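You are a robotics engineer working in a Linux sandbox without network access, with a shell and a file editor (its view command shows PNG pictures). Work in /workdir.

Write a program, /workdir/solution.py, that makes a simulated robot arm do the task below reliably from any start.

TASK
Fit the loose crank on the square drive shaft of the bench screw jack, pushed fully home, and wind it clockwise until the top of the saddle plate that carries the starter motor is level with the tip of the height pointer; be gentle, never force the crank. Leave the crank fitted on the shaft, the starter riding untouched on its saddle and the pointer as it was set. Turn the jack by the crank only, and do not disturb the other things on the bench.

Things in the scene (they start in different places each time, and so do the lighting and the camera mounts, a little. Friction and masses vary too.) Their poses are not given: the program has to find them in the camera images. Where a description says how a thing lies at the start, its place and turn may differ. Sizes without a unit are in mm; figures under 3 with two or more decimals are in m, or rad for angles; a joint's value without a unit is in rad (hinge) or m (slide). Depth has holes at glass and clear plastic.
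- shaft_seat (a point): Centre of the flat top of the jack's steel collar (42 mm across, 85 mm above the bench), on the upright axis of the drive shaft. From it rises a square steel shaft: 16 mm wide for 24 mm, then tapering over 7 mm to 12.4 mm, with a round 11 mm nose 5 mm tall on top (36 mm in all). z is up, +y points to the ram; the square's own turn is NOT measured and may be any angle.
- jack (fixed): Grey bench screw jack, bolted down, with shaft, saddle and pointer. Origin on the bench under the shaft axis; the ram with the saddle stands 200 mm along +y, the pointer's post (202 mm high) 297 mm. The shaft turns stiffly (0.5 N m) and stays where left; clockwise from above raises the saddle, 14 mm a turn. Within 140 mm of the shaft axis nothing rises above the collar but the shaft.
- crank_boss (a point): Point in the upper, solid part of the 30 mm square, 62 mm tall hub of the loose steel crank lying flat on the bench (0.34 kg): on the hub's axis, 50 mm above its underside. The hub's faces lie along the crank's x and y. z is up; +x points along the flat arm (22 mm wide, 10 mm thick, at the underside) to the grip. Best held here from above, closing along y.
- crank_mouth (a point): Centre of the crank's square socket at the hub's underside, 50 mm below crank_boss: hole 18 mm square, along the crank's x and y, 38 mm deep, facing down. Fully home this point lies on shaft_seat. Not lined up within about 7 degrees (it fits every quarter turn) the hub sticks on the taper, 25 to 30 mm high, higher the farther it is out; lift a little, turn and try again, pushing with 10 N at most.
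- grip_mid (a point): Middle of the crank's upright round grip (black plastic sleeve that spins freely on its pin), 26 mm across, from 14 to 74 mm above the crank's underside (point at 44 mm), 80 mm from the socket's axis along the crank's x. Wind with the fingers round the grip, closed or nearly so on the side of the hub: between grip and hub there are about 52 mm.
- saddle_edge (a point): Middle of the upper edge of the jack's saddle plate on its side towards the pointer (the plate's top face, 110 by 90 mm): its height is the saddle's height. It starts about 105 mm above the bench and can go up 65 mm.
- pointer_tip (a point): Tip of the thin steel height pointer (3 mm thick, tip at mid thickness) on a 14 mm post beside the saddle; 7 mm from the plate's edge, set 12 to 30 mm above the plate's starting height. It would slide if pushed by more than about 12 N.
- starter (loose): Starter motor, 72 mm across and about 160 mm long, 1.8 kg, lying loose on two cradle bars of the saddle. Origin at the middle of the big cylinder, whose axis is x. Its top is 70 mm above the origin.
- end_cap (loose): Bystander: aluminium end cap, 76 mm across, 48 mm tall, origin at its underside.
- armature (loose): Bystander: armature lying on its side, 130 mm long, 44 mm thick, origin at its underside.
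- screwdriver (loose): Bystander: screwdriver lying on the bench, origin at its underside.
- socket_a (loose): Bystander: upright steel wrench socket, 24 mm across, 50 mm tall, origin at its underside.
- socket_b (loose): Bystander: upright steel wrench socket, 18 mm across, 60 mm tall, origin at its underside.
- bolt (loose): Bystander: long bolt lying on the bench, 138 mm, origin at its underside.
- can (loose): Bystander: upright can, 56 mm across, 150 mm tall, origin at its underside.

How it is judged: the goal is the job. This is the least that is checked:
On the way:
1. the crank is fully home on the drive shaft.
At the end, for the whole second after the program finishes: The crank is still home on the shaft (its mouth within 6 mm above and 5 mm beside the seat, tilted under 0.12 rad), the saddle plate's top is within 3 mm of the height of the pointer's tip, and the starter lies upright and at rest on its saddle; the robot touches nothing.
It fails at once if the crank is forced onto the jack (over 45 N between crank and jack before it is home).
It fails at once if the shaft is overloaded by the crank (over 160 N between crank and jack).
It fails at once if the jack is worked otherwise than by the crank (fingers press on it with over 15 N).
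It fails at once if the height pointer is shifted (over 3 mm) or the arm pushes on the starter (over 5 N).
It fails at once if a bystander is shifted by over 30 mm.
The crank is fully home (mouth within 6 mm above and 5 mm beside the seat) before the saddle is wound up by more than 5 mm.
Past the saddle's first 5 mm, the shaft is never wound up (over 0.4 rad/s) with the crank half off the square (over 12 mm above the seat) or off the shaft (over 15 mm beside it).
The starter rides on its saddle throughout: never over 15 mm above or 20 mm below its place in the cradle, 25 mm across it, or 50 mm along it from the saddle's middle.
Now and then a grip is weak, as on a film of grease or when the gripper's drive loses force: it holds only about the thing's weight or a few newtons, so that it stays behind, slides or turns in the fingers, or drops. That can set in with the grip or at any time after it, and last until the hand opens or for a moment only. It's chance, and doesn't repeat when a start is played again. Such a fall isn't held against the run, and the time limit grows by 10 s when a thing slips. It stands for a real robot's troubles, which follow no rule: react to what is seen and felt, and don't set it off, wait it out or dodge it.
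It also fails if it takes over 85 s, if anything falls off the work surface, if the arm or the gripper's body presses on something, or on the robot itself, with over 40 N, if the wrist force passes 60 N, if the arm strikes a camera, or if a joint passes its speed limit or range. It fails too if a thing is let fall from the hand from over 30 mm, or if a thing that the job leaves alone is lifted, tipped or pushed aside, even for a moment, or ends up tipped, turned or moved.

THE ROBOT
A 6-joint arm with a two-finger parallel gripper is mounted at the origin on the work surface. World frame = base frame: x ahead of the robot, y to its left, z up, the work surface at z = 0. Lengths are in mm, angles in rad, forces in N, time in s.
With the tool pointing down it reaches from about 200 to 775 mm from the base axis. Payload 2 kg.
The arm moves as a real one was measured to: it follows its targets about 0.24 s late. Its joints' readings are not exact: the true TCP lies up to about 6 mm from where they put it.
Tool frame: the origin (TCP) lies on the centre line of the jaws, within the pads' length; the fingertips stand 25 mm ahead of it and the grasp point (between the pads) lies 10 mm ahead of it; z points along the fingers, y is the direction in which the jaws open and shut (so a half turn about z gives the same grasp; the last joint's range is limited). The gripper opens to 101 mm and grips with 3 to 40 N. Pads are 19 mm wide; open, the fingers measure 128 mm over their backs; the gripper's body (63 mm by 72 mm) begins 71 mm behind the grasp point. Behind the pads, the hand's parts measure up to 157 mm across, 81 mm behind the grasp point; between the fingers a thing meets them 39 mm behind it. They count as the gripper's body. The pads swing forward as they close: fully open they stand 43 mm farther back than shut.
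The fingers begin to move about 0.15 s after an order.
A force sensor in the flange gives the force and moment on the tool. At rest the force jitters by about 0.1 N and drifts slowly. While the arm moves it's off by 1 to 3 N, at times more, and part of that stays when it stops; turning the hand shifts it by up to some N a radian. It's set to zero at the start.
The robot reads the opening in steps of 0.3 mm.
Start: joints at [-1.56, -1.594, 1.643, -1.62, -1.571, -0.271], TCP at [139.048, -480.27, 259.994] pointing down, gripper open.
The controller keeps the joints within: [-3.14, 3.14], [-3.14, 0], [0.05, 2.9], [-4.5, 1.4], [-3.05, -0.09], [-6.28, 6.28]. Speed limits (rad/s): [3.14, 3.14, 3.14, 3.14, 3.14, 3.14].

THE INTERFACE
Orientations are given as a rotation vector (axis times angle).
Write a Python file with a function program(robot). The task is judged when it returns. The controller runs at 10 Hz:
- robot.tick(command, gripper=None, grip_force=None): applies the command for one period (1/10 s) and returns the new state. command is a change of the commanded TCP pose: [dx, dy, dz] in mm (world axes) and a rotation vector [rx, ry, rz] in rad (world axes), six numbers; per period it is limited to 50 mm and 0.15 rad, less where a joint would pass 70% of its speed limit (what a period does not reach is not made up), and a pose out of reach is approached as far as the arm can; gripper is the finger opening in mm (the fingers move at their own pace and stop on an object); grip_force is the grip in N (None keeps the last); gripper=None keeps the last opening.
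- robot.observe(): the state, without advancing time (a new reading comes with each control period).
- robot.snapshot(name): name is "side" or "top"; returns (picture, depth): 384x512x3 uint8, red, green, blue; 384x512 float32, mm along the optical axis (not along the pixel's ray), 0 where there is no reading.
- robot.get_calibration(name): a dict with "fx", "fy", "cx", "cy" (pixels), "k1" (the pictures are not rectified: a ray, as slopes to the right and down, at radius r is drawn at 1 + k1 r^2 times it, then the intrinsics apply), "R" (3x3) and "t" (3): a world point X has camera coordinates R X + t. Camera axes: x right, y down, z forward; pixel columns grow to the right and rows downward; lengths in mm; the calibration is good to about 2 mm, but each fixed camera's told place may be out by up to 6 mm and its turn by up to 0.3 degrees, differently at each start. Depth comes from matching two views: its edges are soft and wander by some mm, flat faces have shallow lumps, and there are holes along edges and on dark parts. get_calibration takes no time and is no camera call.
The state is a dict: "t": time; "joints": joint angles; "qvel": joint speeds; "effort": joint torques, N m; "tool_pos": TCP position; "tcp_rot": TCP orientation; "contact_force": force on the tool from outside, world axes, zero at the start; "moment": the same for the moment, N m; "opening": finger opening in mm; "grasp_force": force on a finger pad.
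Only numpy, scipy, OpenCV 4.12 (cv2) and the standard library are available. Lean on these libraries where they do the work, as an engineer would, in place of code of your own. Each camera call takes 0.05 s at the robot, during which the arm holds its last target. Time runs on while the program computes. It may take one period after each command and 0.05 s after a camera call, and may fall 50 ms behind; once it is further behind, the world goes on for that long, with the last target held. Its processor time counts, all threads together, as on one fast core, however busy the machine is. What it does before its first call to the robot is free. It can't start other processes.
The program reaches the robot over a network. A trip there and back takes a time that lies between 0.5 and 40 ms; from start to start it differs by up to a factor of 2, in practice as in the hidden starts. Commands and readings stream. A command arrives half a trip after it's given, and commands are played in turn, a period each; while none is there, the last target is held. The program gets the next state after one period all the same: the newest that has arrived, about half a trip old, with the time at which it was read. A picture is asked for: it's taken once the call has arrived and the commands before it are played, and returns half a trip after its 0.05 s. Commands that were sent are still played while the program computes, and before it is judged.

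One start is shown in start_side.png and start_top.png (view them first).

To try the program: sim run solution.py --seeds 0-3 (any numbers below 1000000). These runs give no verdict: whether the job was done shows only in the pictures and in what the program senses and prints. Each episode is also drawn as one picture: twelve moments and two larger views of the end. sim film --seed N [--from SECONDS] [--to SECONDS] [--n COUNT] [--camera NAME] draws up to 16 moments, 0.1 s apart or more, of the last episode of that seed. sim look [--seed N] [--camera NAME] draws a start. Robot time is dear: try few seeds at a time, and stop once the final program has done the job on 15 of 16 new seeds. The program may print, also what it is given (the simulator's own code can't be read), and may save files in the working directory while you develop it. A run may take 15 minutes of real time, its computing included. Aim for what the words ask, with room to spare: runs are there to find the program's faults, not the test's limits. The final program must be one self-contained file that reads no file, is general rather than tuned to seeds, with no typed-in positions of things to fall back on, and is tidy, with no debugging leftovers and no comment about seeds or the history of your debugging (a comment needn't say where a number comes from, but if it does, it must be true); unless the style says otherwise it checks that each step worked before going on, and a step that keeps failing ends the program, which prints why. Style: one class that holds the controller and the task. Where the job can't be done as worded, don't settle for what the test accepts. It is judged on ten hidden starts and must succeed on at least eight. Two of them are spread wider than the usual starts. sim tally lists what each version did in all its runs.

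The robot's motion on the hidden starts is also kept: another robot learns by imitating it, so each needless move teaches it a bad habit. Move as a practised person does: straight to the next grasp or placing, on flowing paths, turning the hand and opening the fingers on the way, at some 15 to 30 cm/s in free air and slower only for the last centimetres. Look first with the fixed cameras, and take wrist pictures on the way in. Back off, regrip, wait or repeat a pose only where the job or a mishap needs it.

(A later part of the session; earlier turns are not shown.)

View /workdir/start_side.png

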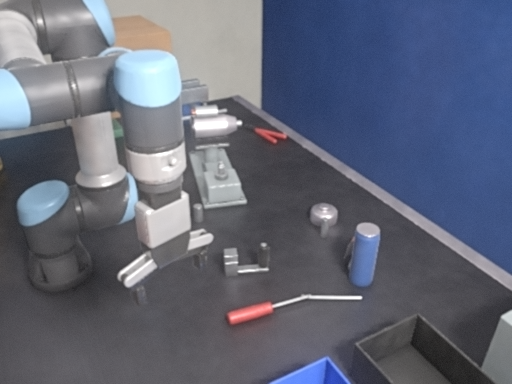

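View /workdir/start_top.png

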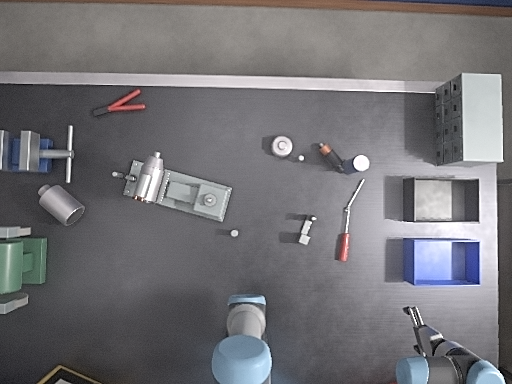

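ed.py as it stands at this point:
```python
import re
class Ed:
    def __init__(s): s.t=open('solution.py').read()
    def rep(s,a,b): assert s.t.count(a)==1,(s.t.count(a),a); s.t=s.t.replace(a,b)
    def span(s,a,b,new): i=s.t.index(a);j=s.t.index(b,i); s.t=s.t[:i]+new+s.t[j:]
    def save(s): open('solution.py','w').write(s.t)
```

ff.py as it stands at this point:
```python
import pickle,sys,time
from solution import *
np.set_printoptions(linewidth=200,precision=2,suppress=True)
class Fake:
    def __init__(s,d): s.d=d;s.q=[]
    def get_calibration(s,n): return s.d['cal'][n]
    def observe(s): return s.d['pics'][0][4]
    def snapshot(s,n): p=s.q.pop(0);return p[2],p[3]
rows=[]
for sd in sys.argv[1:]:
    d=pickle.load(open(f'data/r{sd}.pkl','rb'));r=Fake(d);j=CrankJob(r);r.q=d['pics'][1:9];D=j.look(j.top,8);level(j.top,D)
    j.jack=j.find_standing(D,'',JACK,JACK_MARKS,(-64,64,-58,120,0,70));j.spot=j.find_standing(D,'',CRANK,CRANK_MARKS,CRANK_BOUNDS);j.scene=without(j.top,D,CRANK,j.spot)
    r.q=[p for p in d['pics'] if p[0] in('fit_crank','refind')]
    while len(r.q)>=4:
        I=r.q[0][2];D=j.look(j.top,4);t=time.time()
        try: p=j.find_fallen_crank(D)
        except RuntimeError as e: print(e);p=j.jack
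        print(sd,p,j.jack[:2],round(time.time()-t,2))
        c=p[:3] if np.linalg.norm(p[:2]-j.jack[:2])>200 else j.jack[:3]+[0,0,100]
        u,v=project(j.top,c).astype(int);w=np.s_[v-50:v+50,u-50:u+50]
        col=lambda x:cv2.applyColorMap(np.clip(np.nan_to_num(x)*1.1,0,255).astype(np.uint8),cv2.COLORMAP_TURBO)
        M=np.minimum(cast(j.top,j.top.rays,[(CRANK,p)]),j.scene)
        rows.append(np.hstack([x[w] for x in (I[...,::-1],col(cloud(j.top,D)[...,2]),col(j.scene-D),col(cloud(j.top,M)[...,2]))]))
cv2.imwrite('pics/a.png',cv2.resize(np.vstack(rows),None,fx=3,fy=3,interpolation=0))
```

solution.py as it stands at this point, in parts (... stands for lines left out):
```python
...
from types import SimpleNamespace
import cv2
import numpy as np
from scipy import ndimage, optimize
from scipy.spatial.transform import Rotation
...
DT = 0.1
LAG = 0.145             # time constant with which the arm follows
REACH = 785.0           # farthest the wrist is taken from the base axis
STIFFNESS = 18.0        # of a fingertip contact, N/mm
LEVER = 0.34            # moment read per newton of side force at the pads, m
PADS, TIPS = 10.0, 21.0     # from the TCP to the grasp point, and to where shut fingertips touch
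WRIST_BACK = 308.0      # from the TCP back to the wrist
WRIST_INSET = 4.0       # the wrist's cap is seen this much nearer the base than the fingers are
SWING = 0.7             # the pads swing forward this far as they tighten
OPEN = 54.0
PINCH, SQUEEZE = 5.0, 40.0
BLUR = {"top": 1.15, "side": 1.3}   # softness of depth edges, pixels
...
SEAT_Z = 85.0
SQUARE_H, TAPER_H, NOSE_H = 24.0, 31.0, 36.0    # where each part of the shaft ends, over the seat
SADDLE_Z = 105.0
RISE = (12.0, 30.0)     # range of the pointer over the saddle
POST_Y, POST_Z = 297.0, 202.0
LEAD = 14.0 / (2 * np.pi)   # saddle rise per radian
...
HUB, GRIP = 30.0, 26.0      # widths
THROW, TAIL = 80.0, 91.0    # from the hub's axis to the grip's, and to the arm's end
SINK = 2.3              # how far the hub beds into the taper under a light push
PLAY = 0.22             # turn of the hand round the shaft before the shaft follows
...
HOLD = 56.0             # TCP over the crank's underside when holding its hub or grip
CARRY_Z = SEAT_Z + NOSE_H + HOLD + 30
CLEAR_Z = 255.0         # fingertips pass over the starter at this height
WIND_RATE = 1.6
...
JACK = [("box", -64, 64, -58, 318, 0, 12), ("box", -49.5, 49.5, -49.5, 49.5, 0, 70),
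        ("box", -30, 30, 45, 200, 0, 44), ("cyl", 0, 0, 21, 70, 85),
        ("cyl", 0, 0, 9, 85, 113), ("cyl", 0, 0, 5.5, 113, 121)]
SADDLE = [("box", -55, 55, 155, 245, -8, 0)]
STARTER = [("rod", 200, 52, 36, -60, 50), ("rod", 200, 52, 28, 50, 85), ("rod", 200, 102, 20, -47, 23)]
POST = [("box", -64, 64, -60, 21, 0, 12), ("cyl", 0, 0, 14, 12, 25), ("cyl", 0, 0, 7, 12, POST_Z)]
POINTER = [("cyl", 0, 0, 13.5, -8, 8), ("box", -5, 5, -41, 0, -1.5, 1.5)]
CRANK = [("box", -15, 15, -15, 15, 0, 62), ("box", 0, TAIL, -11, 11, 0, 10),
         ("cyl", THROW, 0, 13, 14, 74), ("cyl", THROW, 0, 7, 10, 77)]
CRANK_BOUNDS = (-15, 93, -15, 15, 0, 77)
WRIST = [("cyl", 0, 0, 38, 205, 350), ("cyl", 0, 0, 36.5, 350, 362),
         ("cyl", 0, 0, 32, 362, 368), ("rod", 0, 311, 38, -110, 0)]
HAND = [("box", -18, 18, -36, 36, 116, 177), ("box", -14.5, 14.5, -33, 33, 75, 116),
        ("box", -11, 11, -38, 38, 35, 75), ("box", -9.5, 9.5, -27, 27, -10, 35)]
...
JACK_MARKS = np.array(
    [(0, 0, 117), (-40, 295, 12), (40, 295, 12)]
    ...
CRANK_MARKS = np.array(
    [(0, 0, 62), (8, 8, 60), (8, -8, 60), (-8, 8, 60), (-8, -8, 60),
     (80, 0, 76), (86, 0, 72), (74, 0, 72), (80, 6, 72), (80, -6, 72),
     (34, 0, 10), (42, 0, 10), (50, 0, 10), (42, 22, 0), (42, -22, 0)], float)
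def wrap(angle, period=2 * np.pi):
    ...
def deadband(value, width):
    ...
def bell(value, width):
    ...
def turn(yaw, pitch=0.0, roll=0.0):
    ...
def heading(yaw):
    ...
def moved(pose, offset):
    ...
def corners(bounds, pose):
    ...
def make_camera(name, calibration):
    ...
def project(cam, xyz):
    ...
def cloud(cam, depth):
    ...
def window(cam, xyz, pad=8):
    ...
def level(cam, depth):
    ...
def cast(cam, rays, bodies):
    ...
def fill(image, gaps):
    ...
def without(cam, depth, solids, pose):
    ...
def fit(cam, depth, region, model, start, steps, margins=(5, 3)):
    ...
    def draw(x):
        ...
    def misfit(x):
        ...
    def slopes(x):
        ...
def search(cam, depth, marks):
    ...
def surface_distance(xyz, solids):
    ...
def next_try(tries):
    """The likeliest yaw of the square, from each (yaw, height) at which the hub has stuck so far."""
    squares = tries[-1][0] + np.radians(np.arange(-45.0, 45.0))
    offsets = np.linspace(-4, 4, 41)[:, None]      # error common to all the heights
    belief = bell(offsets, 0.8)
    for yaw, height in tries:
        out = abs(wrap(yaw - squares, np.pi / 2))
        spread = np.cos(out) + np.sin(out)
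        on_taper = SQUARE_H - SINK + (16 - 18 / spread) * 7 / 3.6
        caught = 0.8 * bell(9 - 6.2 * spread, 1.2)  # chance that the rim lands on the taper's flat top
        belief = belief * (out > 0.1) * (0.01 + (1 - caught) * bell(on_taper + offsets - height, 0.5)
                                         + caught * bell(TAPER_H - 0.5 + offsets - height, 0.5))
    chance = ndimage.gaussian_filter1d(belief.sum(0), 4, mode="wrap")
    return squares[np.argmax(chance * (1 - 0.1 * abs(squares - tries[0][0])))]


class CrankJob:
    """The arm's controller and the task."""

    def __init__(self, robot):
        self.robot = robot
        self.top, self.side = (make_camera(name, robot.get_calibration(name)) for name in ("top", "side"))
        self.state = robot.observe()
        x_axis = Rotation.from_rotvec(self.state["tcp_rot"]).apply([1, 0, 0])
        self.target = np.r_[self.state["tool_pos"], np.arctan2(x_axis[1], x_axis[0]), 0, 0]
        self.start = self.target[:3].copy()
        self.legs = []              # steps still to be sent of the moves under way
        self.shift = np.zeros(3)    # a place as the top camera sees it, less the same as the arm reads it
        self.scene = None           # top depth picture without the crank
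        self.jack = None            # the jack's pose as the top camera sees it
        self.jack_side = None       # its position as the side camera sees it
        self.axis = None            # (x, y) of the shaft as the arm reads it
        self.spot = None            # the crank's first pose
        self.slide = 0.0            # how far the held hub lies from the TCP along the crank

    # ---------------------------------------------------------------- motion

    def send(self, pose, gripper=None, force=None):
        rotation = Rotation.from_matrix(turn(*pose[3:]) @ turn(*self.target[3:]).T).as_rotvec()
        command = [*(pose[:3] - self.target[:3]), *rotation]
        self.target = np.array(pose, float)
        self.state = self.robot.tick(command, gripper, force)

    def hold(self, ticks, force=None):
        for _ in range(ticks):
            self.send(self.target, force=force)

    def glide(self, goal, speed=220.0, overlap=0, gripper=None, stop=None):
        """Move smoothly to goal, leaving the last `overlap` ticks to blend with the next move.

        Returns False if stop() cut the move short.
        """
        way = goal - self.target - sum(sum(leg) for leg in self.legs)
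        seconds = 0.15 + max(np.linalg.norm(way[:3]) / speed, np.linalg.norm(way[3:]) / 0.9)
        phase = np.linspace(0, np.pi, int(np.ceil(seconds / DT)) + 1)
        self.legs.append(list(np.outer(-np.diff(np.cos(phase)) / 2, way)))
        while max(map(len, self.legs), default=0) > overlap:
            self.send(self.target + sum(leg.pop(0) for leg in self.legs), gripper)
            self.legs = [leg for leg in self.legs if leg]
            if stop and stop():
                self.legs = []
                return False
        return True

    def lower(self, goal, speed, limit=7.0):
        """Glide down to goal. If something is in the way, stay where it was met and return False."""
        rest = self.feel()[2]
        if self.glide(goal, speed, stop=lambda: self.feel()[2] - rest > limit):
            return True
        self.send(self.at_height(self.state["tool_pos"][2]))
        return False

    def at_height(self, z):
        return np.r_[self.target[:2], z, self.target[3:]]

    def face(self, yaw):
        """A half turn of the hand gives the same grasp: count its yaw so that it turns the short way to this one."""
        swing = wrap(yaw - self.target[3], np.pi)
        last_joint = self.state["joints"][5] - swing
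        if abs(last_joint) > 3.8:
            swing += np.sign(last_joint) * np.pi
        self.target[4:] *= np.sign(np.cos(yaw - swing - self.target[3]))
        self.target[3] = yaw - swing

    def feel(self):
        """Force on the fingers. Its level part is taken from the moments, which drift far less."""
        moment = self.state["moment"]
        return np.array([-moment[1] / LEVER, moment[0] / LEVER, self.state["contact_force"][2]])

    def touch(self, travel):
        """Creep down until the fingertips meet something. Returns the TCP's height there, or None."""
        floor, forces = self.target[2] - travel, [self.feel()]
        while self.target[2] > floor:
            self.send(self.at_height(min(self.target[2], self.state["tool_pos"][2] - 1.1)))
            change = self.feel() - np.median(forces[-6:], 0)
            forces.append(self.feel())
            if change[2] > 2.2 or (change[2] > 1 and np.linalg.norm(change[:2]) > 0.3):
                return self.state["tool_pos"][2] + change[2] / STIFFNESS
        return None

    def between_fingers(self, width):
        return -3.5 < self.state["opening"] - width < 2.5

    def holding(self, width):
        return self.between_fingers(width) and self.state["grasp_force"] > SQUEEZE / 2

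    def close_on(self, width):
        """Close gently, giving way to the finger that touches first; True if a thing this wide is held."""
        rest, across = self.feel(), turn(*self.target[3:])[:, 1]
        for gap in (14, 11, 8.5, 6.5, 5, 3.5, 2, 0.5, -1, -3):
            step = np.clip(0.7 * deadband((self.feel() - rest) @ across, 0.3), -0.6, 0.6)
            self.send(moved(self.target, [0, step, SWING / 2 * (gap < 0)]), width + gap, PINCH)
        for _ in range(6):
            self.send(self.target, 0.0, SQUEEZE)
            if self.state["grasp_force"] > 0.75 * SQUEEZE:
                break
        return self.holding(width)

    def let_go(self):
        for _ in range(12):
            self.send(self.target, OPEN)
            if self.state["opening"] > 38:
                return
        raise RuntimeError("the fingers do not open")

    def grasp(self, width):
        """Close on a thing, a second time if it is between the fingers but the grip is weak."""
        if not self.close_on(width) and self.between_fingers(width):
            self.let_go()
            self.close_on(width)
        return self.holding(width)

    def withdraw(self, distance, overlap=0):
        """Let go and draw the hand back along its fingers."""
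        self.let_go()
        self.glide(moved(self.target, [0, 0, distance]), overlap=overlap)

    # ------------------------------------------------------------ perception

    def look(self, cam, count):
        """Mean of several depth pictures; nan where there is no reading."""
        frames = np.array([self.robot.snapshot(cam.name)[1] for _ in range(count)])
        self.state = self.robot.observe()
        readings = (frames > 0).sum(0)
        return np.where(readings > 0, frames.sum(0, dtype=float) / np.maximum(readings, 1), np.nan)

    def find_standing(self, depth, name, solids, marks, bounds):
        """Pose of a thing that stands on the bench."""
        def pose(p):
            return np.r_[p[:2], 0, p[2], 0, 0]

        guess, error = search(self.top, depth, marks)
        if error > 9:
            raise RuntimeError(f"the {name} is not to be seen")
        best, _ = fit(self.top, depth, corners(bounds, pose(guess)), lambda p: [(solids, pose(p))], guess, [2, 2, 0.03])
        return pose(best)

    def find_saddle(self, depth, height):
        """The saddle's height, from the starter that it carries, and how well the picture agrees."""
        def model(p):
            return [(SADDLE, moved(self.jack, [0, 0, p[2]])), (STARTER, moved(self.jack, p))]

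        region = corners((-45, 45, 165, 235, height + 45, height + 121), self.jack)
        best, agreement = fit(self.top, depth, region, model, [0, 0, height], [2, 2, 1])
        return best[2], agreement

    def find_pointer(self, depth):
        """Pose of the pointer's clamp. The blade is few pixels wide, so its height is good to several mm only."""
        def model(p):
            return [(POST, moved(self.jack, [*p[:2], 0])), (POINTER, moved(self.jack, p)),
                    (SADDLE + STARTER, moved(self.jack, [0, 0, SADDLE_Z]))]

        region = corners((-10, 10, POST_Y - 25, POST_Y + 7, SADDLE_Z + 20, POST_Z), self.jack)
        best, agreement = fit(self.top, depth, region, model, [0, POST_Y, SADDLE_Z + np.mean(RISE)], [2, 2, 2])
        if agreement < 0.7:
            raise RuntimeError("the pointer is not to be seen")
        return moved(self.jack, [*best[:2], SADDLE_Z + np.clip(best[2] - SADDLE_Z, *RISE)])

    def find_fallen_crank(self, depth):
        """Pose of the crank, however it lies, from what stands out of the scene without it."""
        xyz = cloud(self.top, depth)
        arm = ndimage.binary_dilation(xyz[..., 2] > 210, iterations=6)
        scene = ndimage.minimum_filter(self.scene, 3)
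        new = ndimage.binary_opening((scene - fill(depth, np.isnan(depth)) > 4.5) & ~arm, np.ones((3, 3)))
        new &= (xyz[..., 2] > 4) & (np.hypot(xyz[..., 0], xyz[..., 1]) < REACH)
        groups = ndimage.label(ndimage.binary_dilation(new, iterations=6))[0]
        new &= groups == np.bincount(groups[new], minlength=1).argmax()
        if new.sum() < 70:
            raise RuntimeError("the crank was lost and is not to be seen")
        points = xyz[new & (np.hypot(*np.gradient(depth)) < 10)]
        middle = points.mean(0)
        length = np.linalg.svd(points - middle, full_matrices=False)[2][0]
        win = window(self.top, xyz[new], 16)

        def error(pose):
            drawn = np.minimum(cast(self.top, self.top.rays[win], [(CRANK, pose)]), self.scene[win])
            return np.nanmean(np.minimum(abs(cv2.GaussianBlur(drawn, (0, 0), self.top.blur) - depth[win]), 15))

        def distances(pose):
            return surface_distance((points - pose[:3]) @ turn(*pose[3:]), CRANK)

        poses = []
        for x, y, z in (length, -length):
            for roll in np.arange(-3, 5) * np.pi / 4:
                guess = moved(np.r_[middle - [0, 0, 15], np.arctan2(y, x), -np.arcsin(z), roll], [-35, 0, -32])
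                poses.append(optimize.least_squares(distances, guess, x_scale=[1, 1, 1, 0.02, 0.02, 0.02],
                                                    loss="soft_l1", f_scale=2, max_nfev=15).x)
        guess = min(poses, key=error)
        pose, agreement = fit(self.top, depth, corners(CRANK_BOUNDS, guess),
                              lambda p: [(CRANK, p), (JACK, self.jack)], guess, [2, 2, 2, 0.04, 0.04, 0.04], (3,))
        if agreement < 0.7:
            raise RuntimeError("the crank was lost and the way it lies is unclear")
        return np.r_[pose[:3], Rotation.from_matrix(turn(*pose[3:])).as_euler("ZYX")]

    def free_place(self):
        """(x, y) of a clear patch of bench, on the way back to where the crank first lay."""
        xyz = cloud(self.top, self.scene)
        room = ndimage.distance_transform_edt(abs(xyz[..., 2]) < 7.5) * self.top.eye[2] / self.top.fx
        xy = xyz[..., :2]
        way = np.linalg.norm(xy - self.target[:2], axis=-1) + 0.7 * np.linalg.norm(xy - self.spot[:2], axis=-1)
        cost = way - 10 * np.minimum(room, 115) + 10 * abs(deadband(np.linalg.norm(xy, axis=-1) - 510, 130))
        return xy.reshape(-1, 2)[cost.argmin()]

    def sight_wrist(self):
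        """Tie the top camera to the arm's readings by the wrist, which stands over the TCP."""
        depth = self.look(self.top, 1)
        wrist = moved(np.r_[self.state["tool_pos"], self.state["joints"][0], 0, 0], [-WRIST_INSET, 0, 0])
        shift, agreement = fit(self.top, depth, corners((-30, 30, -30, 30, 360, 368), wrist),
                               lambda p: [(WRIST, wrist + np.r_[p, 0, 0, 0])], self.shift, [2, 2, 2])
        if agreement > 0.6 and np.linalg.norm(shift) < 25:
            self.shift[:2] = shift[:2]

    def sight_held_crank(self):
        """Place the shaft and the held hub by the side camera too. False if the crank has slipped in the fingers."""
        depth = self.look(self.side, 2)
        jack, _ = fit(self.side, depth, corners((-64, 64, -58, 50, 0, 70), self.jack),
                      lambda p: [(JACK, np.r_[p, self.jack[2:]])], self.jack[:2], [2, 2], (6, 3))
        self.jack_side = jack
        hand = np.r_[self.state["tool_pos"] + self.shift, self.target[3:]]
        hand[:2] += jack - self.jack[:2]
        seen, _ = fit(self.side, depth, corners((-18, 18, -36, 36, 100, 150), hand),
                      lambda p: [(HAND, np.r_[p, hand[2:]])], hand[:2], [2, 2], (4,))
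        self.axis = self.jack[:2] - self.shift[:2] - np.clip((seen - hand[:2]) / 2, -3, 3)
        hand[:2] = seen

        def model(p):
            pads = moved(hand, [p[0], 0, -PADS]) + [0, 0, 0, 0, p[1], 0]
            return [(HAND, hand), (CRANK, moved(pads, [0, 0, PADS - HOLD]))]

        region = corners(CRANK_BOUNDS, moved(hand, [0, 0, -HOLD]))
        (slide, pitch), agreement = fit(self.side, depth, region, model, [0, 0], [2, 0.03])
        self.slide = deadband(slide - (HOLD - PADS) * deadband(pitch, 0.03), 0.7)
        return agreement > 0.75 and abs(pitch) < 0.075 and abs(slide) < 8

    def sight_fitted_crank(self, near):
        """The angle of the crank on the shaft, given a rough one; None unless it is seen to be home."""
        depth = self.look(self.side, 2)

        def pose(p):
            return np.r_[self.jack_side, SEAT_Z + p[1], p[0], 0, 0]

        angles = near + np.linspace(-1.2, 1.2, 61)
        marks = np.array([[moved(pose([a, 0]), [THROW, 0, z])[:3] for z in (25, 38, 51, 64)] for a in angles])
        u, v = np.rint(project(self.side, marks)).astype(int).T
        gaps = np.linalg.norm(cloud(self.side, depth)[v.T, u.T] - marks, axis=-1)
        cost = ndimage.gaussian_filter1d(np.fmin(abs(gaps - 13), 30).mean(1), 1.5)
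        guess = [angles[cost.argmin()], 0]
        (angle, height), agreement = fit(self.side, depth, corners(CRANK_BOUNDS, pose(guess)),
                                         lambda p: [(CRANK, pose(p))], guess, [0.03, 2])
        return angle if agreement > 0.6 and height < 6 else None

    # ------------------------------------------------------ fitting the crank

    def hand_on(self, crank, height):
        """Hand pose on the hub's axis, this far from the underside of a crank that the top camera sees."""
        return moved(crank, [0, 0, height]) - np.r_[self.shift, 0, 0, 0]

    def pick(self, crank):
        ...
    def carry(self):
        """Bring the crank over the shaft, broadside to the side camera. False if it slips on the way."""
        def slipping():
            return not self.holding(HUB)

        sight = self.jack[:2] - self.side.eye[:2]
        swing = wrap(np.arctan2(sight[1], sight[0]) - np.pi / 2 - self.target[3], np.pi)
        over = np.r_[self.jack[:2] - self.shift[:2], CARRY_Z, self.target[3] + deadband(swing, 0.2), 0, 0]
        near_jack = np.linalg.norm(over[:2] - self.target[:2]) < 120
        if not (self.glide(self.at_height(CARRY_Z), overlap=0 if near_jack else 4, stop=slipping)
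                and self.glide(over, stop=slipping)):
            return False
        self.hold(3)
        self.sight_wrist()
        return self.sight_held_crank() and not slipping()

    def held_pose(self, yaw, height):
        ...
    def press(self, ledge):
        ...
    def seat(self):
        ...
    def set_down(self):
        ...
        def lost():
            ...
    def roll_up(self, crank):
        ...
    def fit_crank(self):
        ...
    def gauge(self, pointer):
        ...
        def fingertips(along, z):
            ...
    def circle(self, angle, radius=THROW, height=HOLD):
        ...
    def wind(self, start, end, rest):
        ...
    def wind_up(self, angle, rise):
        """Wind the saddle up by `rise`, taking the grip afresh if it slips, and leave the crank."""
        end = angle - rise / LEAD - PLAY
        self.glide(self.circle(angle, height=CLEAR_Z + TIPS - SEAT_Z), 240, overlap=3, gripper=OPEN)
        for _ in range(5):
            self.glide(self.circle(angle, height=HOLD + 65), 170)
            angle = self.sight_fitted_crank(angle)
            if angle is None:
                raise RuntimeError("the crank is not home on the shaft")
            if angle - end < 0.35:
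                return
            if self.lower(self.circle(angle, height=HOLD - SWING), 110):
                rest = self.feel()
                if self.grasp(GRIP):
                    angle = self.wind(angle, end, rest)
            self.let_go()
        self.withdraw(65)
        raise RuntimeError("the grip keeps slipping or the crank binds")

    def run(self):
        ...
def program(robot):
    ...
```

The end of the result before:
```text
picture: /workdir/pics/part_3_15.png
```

```bash
cd /workdir && cat > a16.py <<'E'
import pickle,numpy as np
for s in range(16):
    d=pickle.load(open(f'data/r{s}.pkl','rb'))
    l=min(d['log'],key=lambda l:l[2]['joints'][2]);st=l[2]
    print(s,l[0],np.round(st['tool_pos']),round(np.hypot(*st['tool_pos'][:2])),np.round(st['joints'],2),np.round(l[1][:3]))
E
python3 a16.py
```

```text
0  [587. 221. 289.] 628 [ 0.14 -1.28  1.21 -1.5  -1.57  2.02] [590. 225. 279.]
1  [394. 473. 289.] 615 [ 0.66 -1.31  1.25 -1.51 -1.57  1.96] [395. 477. 279.]
2  [679. 307. 289.] 745 [ 0.24 -0.94  0.7  -1.33 -1.57  2.06] [681. 310. 279.]
3  [542. 288. 287.] 613 [ 0.27 -1.32  1.26 -1.52 -1.57  1.79] [543. 290. 267.]
4  [640. 307. 289.] 710 [ 0.26 -1.05  0.88 -1.4  -1.57  2.08] [642. 311. 279.]
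5  [557. 449. 287.] 715 [ 0.49 -1.04  0.87 -1.4  -1.57  5.33] [557. 453. 268.]
6  [495. 287. 287.] 572 [ 0.29 -1.42  1.39 -1.54 -1.57  1.92] [494. 292. 278.]
7 gauge [635. 298. 261.] 701 [ 0.25 -1.09  1.01 -1.49 -1.57  1.95] [636. 305. 246.]
8 gauge [485. 428. 261.] 647 [ 0.51 -1.23  1.22 -1.56 -1.57  1.9 ] [484. 435. 246.]
9 gauge [603. 382. 261.] 714 [ 0.38 -1.05  0.95 -1.47 -1.57  1.77] [602. 389. 246.]
10 lower [559.  43. 207.] 561 [-0.16 -1.43  1.61 -1.75 -1.57  0.13] [559.  43. 206.]
11 roll_up [ 533. -318.  189.] 621 [-0.93 -0.85  0.85 -0.91 -1.22  0.4 ] [ 550. -313.  150.]
12 fit_crank [ 546. -244.  228.] 598 [-0.32 -1.07  1.2  -1.31 -2.26 -1.  ] [ 519. -260.  260.]
13 set_down [557. -36. 213.] 558 [-0.31 -1.44  1.6  -1.73 -1.57 -0.04] [561. -68. 194.]
14 fit_crank [642. 114. 250.] 652 [-0.03 -1.22  1.23 -1.58 -1.57  0.39] [620.  87. 260.]
15 pick [ 583. -181.  196.] 610 [-0.52 -1.31  1.49 -1.75 -1.57  2.2 ] [ 600. -168.  157.]
```

```bash
cd /workdir && cp solution.py bak1.py && cat > edit6.py <<'E'
from ed import Ed
e=Ed()
e.rep('''            if stop and stop():
                self.legs = []
                return False
''','''            if stop and stop():
                self.legs = []
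                return False
            if self.state["joints"][2] < 0.1:
                raise RuntimeError("the hand's goal is out of reach")
            if np.linalg.norm(self.state["contact_force"]) > 32:
                self.send(np.r_[self.state["tool_pos"] + self.state["contact_force"] / STIFFNESS, self.target[3:]])
                raise RuntimeError("the hand ran into something")
''')
e.span('    def find_fallen_crank','    def free_place','''    def find_fallen_crank(self, depth):
        """Pose of the crank, however it lies, from what stands out of the scene without it."""
        xyz = cloud(self.top, depth)
        arm = ndimage.binary_dilation(xyz[..., 2] > 210, iterations=6)
        scene = ndimage.minimum_filter(self.scene, 3)
        new = ndimage.binary_opening((scene - fill(depth, np.isnan(depth)) > 4.5) & ~arm, np.ones((3, 3)))
        new &= (xyz[..., 2] > 4) & (np.hypot(xyz[..., 0], xyz[..., 1]) > 200)
        groups = ndimage.label(ndimage.binary_dilation(new, iterations=9))[0]
        new &= groups == np.bincount(groups[new], minlength=1).argmax()
        if new.sum() < 70:
            raise RuntimeError("the crank was lost and is not to be seen")
        points = xyz[new & (depth < ndimage.minimum_filter(np.nan_to_num(depth, nan=np.inf), 3) + 7)]
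        middle, highest = xyz[new].mean(0), points[:, 2].max()
        length = np.linalg.svd(points - points.mean(0), full_matrices=False)[2][0]
        win = window(self.top, xyz[new], 16)

        def error(pose):
            drawn = np.minimum(cast(self.top, self.top.rays[win], [(CRANK, pose)]), self.scene[win])
            misfit = abs(cv2.GaussianBlur(drawn, (0, 0), self.top.blur) - depth[win])
            return np.nanmean(np.minimum(misfit, 25)) + (corners(CRANK_BOUNDS, pose)[:, 2].min() < -20)

        def distances(pose):
            return surface_distance((points - pose[:3]) @ turn(*pose[3:]), CRANK)

        def refined(pose):
            return fit(self.top, depth, corners(CRANK_BOUNDS, pose), lambda p: [(CRANK, p), (JACK, self.jack)],
                       pose, [2, 2, 2, 0.04, 0.04, 0.04], (4,))[0]

        guesses = []
        for x, y, z in (length, -length):
            yaw = np.arctan2(y, x)
            guesses.append(moved(np.r_[middle[:2], highest, yaw, 0, 0], [-THROW / 2, 0, -75]))
            for roll in np.arange(-3, 5) * np.pi / 4:
                guess = moved(np.r_[points.mean(0) - [0, 0, 15], yaw, -np.arcsin(z), roll], [-35, 0, -32])
                guesses.append(optimize.least_squares(distances, guess, x_scale=[1, 1, 1, 0.02, 0.02, 0.02],
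                                                      loss="soft_l1", f_scale=2, max_nfev=15).x)
        pose = min(map(refined, sorted(guesses, key=error)[:3]), key=error)
        if np.mean(abs(distances(pose)) < 6) < 0.7:
            raise RuntimeError("the crank was lost and the way it lies is unclear")
        return np.r_[pose[:3], Rotation.from_matrix(turn(*pose[3:])).as_euler("ZYX")]

''')
e.span('    def sight_fitted_crank','    # ------------------------------------------------------ fitting','''    def sight_fitted_crank(self, angle, height=0.0):
        """Angle and height of the crank on the shaft, given those that the arm felt. They stand if it is hidden."""
        depth = self.look(self.side, 2)

        def pose(p):
            return np.r_[self.jack_side, SEAT_Z + p[1], p[0], 0, 0]

        a, h, z = np.meshgrid(angle + np.linspace(-1.2, 1.2, 61), [0, 12, 24], [18, 30, 44, 58, 68])
        marks = pose([0, 0])[:3] + np.stack([THROW * np.cos(a), THROW * np.sin(a), h + z], -1)
        u, v = np.moveaxis(np.rint(project(self.side, marks)).astype(int), -1, 0)
        gaps = np.linalg.norm(cloud(self.side, depth)[v, u] - marks, axis=-1)
        best = ndimage.gaussian_filter1d(np.fmin(abs(gaps - GRIP / 2), 30).mean(-1), 1.5).argmin()
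        guess = [a[..., 0].flat[best], h[..., 0].flat[best]]
        seen, agreement = fit(self.side, depth, corners((45, 93, -15, 15, 0, 77), pose(guess)),
                              lambda p: [(CRANK, pose(p))], guess, [0.03, 2])
        return tuple(seen) if agreement > 0.7 else (angle, height)

''')
e.save()
E
python3 edit6.py; python3 ff.py 10 11 12 14 15
cat > sf.py <<'E'
import pickle,sys,time,solution
from solution import *
np.set_printoptions(linewidth=200,precision=2,suppress=True,legacy='1.25')
L=[0];_f=fit
def f2(*a,**k): r=_f(*a,**k);L[0]=(np.array(a[4]),r[0],round(r[1],2));return r
solution.fit=f2
class Fake:
    def __init__(s,d): s.d=d;s.q=[];s.st=d['pics'][0][4]
    def get_calibration(s,n): return s.d['cal'][n]
    def observe(s): return s.st
    def snapshot(s,n): p=s.q.pop(0);s.st=p[4];return p[2],p[3]
for sd in range(7,16):
    d=pickle.load(open(f'data/r{sd}.pkl','rb'));r=Fake(d);j=CrankJob(r);r.q=d['pics'][:9];level(j.side,j.look(j.side,1));D=j.look(j.top,8);level(j.top,D)
    j.jack=j.find_standing(D,'',JACK,JACK_MARKS,(-64,64,-58,120,0,70))
    H=[p for p in d['pics'] if p[0]=='sight_held_crank'][:2];r.q=H[:];D=j.look(j.side,2)
    j.jack_side=_f(j.side,D,corners((-64,64,-58,50,0,70),j.jack),lambda p:[(JACK,np.r_[p,j.jack[2:]])],j.jack[:2],[2,2],(6,3))[0]
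    yaw=[l for l in d['log'] if l[2]['t']<=H[0][4]['t']][-1][1][3]
    for true in (0,6,15,27):
        solution.SEAT_Z=85+66-true;r.q=H[:];j.sight_fitted_crank(yaw);print(sd,'held',true,round(yaw,2),L[0])
    solution.SEAT_Z=85
    r.q=[p for p in d['pics'] if p[0]=='sight_fitted_crank']
    for c in [c for c in d['calls'] if c[0]=='sight_fitted_crank']:
        t=time.time();j.sight_fitted_crank(c[1]);print(sd,'fitted',round(c[1],2),L[0],round(time.time()-t,2))
E
python3 sf.py
```

View /workdir/pics/a.png

```text
10 [ 332.04 -317.99    0.97    0.21    0.04   -0.02] [560.78  41.46] 0.4
11 [ 547.65 -229.29   15.02    0.03    0.02    1.63] [532.33  24.07] 0.45
11 [ 577.55 -246.62    0.01   -0.21    0.03   -0.04] [532.33  24.07] 0.37
12 [459.73 -30.65  14.44  -0.66   0.02   1.55] [423.73 211.38] 0.46
12 [ 520.85 -262.01   -1.13   -0.78    0.03   -0.02] [423.73 211.38] 0.43
14 [814.49  46.92  15.39   2.26   0.02   1.55] [649.78 132.55] 0.5
15 [499.29  42.5   87.87  -0.24   0.11  -0.02] [502.33  42.21] 0.37
7 held 0 -0.34 (array([-0.38,  0.  ]), array([-0.33, -0.88]), 0.98)
7 held 6 -0.34 (array([-0.38,  0.  ]), array([-0.33,  5.06]), 0.97)
7 held 15 -0.34 (array([-0.38, 12.  ]), array([-0.32, 14.11]), 0.98)
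7 held 27 -0.34 (array([-0.38, 24.  ]), array([-0.32, 26.11]), 0.98)
7 fitted -0.56 (array([-0.6,  0. ]), array([-0.58, -1.83]), 0.98) 0.02
7 fitted -9.85 (array([-9.85,  0.  ]), array([-9.84, -4.41]), 1.0) 0.03
Traceback (most recent call last):
  File "/workdir/sf.py", line 14, in <module>
    j.jack=j.find_standing(D,'',JACK,JACK_MARKS,(-64,64,-58,120,0,70))
           ~~~~~~~~~~~~~~~^^^^^^^^^^^^^^^^^^^^^^^^^^^^^^^^^^^^^^^^^^^^
  File "/workdir/solution.py", line 409, in find_standing
    raise RuntimeError(f"the {name} is not to be seen")
RuntimeError: the  is not to be seen
```

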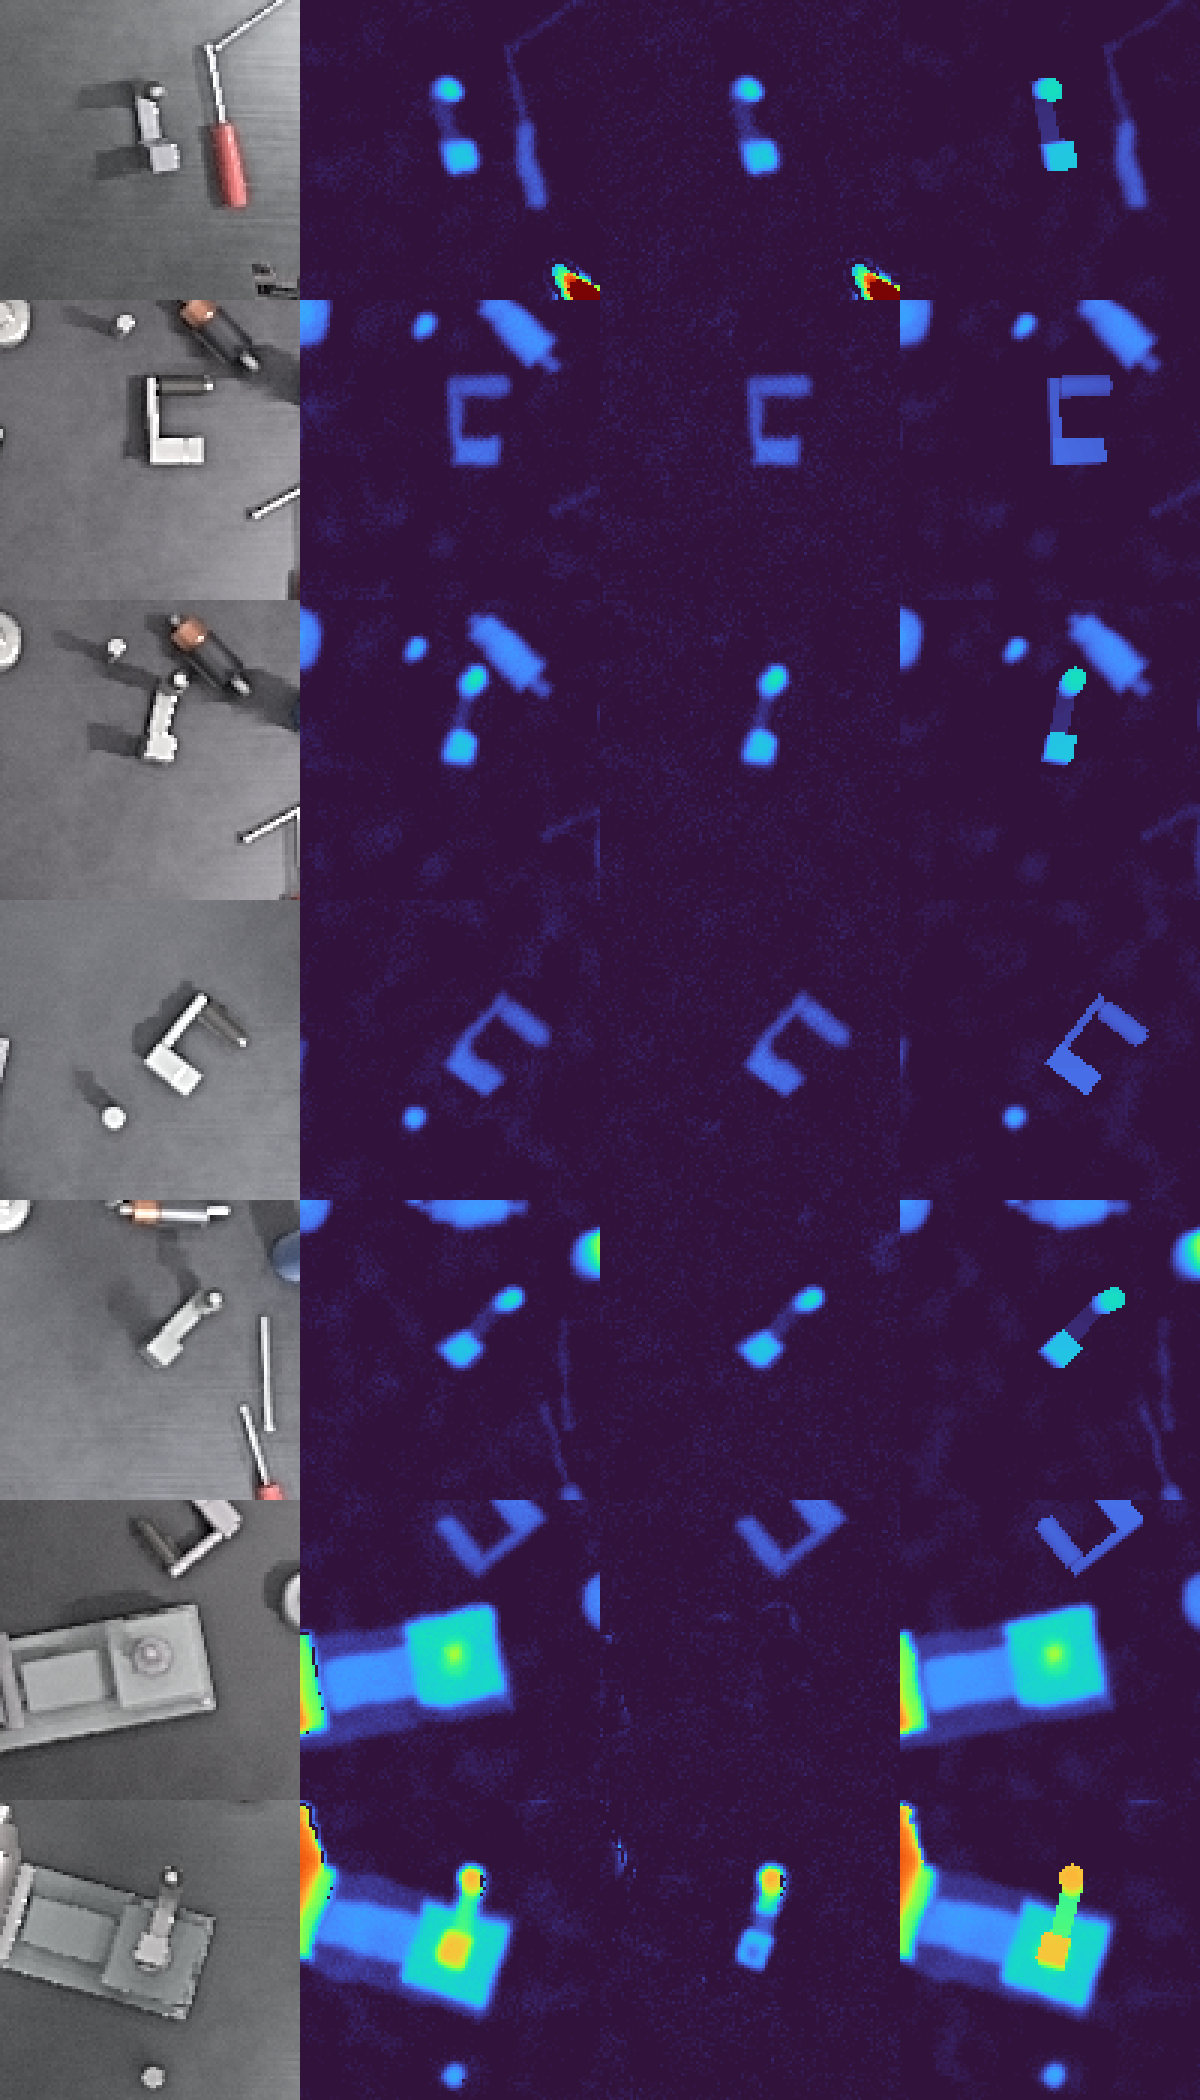

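```bash
cd /workdir && cat > a17.py <<'E'
import pickle,glob
from solution import *
np.set_printoptions(linewidth=200,precision=2,suppress=True,legacy='1.25')
for sd in range(7,16):
    d=pickle.load(open(f'data/r{sd}.pkl','rb'))
    P=[p for p in d['pics'] if p[0]=='' and p[1]=='top'][:8]
    cam=make_camera('top',d['cal']['top']);F=np.array([p[3] for p in P]);n=(F>0).sum(0);D=np.where(n>0,F.sum(0,dtype=float)/np.maximum(n,1),np.nan)
    e=cam.eye.copy();level(cam,D)
    print(sd,''.join(p[1][0] for p in d['pics'][:12]),len(P),cam.eye-e,search(cam,D,JACK_MARKS),search(cam,D,CRANK_MARKS))
E
python3 a17.py
```

```text
7 sttttttttsss 8 [0.   0.   4.58] (array([586.68,  -1.19,  -0.13]), 6.009961816146662) (array([-144.64,  551.51,    1.19]), 5.4633117015371075)
8 sttttttttsss 8 [ 0.    0.   -4.34] (array([539.13, 131.36,   0.13]), 4.500696286543742) (array([-140.87,  545.14,    1.19]), 5.670201036049942)
9 sttttttttsss 8 [ 0.    0.   -2.87] (array([663.39,  91.55,   0.18]), 7.727012945351925) (array([ 458.12, -579.32,   -3.14]), 5.903290457327375)
10 sttttttttttt 8 [0.   0.   0.43] (array([560.34,  45.55,  -0.18]), 1.64887925120906) (array([ 421.47, -297.21,    0.18]), 3.876785125978995)
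11 sttttttttttt 8 [0.   0.   1.68] (array([533.15,  24.71,  -0.24]), 1.210085196584734) (array([ 580.69, -239.07,   -0.18]), 1.6238380832044943)
12 sttttttttttt 8 [0.   0.   2.96] (array([421.89, 215.34,  -0.24]), 2.64489715150079) (array([ 529.43, -254.5 ,   -0.82]), 3.0889558053073567)
13 stttttttttts 8 [ 0.    0.   -1.84] (array([532.44, 112.78,  -0.18]), 1.2581398181411971) (array([567.42, -99.86,  -0.18]), 3.9006288135811094)
14 stttttttttts 8 [ 0.   0.  -4.3] (array([650.3 , 132.3 ,   0.24]), 1.8298292033268808) (array([ 399.13, -296.36,   -0.45]), 1.9047612775066378)
15 stttttttttts 8 [ 0.   0.  -0.3] (array([503.43,  41.46,  -0.24]), 1.0767702576164064) (array([ 597.3, -166.7,    0.4]), 3.718284343465287)
```

```bash
cd /workdir && cat > a17.py <<'E'
import pickle,glob
from solution import *
np.set_printoptions(linewidth=200,precision=2,suppress=True,legacy='1.25')
for sd in range(0,16):
    d=pickle.load(open(f'data/r{sd}.pkl','rb'))
    P=[p for p in d['pics'] if p[1]=='top' and np.linalg.norm(p[4]['tool_pos']-d['pics'][0][4]['tool_pos'])<1][:8]
    cam=make_camera('top',d['cal']['top']);F=np.array([p[3] for p in P]);n=(F>0).sum(0);D=np.where(n>0,F.sum(0,dtype=float)/np.maximum(n,1),np.nan)
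    level(cam,D)
    out=[]
    for k in range(2):
        g,e=search(cam,D,CRANK_MARKS);pose=lambda p:np.r_[p[:2],0,p[2],0,0]
        b,a=fit(cam,D,corners(CRANK_BOUNDS,pose(g)),lambda p:[(CRANK,pose(p))],g,[2,2,.03]);out+=[b,round(e,1),round(a,2)]
        D=without(cam,D,CRANK,pose(b))
    print(sd,len(P),*out)
E
python3 a17.py; sed -i 's/D=j.look(j.top,8)/D=j.look(j.top,6)/' sf.py; python3 sf.py
```

```text
0 8 [ 428.74 -281.19   -0.71] 2.0 1.0 [ 487.09 -592.41    0.06] 6.3 0.83
1 8 [ 582.76 -182.54    0.54] 3.1 1.0 [ 458.43 -585.29    0.04] 5.4 0.89
2 8 [ 537.92 -278.02    0.36] 2.9 1.0 [-136.03  592.29    1.04] 5.4 0.88
3 8 [ 447.97 -209.4    -0.36] 2.1 1.0 [ 220.14 -757.29   -0.88] 5.4 0.8
4 8 [ 410.52 -126.44    0.37] 1.8 0.97 [-135.14  589.18    1.14] 4.5 0.93
5 8 [ 585.14 -288.58    0.84] 2.8 1.0 [ 213.98 -770.57   -0.71] 6.4 0.75
6 8 [ 494.84 -186.6     0.11] 3.2 1.0 [-143.22  592.69    1.1 ] 5.1 0.88
7 6 [ 459.79 -156.09   -0.22] 2.3 1.0 [-148.51  578.34    1.11] 5.8 0.9
8 6 [ 444.11 -294.51   -0.72] 1.7 1.0 [-151.61  551.14    1.11] 5.3 0.89
9 6 [ 508.08 -303.04   -0.02] 2.6 1.0 [ 460.38 -587.25    0.1 ] 5.5 0.86
10 8 [ 422.58 -300.76    0.19] 3.9 1.0 [ 221.09 -772.18   -0.66] 6.0 0.82
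11 8 [ 580.98 -238.28   -0.24] 1.6 1.0 [ 213.83 -763.47   -0.83] 5.9 0.79
12 8 [ 527.71 -258.37   -0.74] 3.1 1.0 [-139.27  594.17    1.13] 5.9 0.9
13 8 [ 567.96 -100.97   -0.16] 3.9 1.0 [ 536.3  -590.55    3.05] 5.5 0.86
14 8 [ 399.31 -298.26   -0.42] 1.9 1.0 [ 218.21 -751.01   -0.95] 5.6 0.79
15 8 [ 599.61 -168.47    0.37] 3.7 1.0 [ 493.74 -589.41    0.01] 6.4 0.89
7 held 0 -0.34 (array([-0.34,  0.  ]), array([-0.29, -1.03]), 0.98)
7 held 6 -0.34 (array([-0.34,  0.  ]), array([-0.3 ,  4.54]), 0.97)
7 held 15 -0.34 (array([-0.34, 12.  ]), array([-0.29, 13.84]), 0.98)
7 held 27 -0.34 (array([-0.34, 24.  ]), array([-0.29, 25.84]), 0.98)
7 fitted -0.56 (array([-0.84,  0.  ]), array([-0.55, -3.  ]), 0.98) 0.03
7 fitted -9.85 (array([-9.85,  0.  ]), array([-9.86, -4.55]), 1.0) 0.02
8 held 0 -0.64 (array([-0.72,  0.  ]), array([-0.56, -3.58]), 0.96)
8 held 6 -0.64 (array([-0.68,  0.  ]), array([-0.62,  3.29]), 0.97)
8 held 15 -0.64 (array([-0.64,  0.  ]), array([-0.62, 13.45]), 0.97)
8 held 27 -0.64 (array([-0.64, 12.  ]), array([-0.62, 25.45]), 0.97)
8 fitted -0.61 (array([-0.69,  0.  ]), array([-0.63,  0.31]), 0.94) 0.03
8 fitted -10.58 (array([-10.58,   0.  ]), array([-10.58,  -2.91]), 0.99) 0.02
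9 held 0 -0.34 (array([-0.62,  0.  ]), array([-0.37, -1.4 ]), 0.97)
9 held 6 -0.34 (array([-0.3,  0. ]), array([-0.34,  3.18]), 0.99)
9 held 15 -0.34 (array([-0.3,  0. ]), array([-0.35, 12.33]), 0.99)
9 held 27 -0.34 (array([-0.3, 12. ]), array([-0.35, 24.33]), 0.99)
9 fitted -0.68 (array([-0.64,  0.  ]), array([-0.66, -4.99]), 0.92) 0.02
9 fitted -10.26 (array([-10.26,   0.  ]), array([-10.27,  -1.77]), 0.97) 0.02
10 held 0 -0.3 (array([-0.3,  0. ]), array([-0.3 , -0.06]), 0.99)
10 held 6 -0.3 (array([-0.26,  0.  ]), array([-0.29,  5.84]), 0.99)
10 held 15 -0.3 (array([-0.26, 12.  ]), array([-0.29, 14.53]), 1.0)
10 held 27 -0.3 (array([-0.26, 24.  ]), array([-0.29, 26.53]), 1.0)
11 held 0 -0.28 (array([-0.32,  0.  ]), array([-0.31,  3.06]), 1.0)
11 held 6 -0.28 (array([-0.56, 12.  ]), array([-0.31,  9.01]), 1.0)
11 held 15 -0.28 (array([-0.32, 12.  ]), array([-0.31, 17.93]), 1.0)
11 held 27 -0.28 (array([-0.32, 24.  ]), array([-0.31, 29.93]), 1.0)
12 held 0 -0.56 (array([-0.48,  0.  ]), array([-0.46, -2.42]), 0.94)
12 held 6 -0.56 (array([-0.48,  0.  ]), array([-0.47,  3.39]), 0.94)
12 held 15 -0.56 (array([-0.52, 12.  ]), array([-0.47, 12.37]), 0.92)
12 held 27 -0.56 (array([-0.52, 24.  ]), array([-0.47, 24.37]), 0.92)
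13 held 0 -0.26 (array([-0.14,  0.  ]), array([-0.08, -5.09]), 0.94)
13 held 6 -0.26 (array([-0.1,  0. ]), array([-0.08,  0.25]), 0.94)
13 held 15 -0.26 (array([-0.1, 12. ]), array([-0.08,  9.89]), 0.95)
13 held 27 -0.26 (array([-0.1, 24. ]), array([-0.08, 21.89]), 0.95)
14 held 0 -0.42 (array([-0.7,  0. ]), array([-0.49, -1.29]), 0.93)
14 held 6 -0.42 (array([-0.7,  0. ]), array([-0.48,  4.34]), 0.93)
14 held 15 -0.42 (array([-0.5,  0. ]), array([-0.5 , 14.03]), 0.93)
14 held 27 -0.42 (array([-0.5, 12. ]), array([-0.47, 24.93]), 0.94)
15 held 0 -0.26 (array([-0.22,  0.  ]), array([-0.21, -0.84]), 0.99)
15 held 6 -0.26 (array([-0.22,  0.  ]), array([-0.21,  5.03]), 1.0)
15 held 15 -0.26 (array([-0.26,  0.  ]), array([-0.21, 14.24]), 0.99)
15 held 27 -0.26 (array([-0.26, 12.  ]), array([-0.21, 26.24]), 0.99)
```

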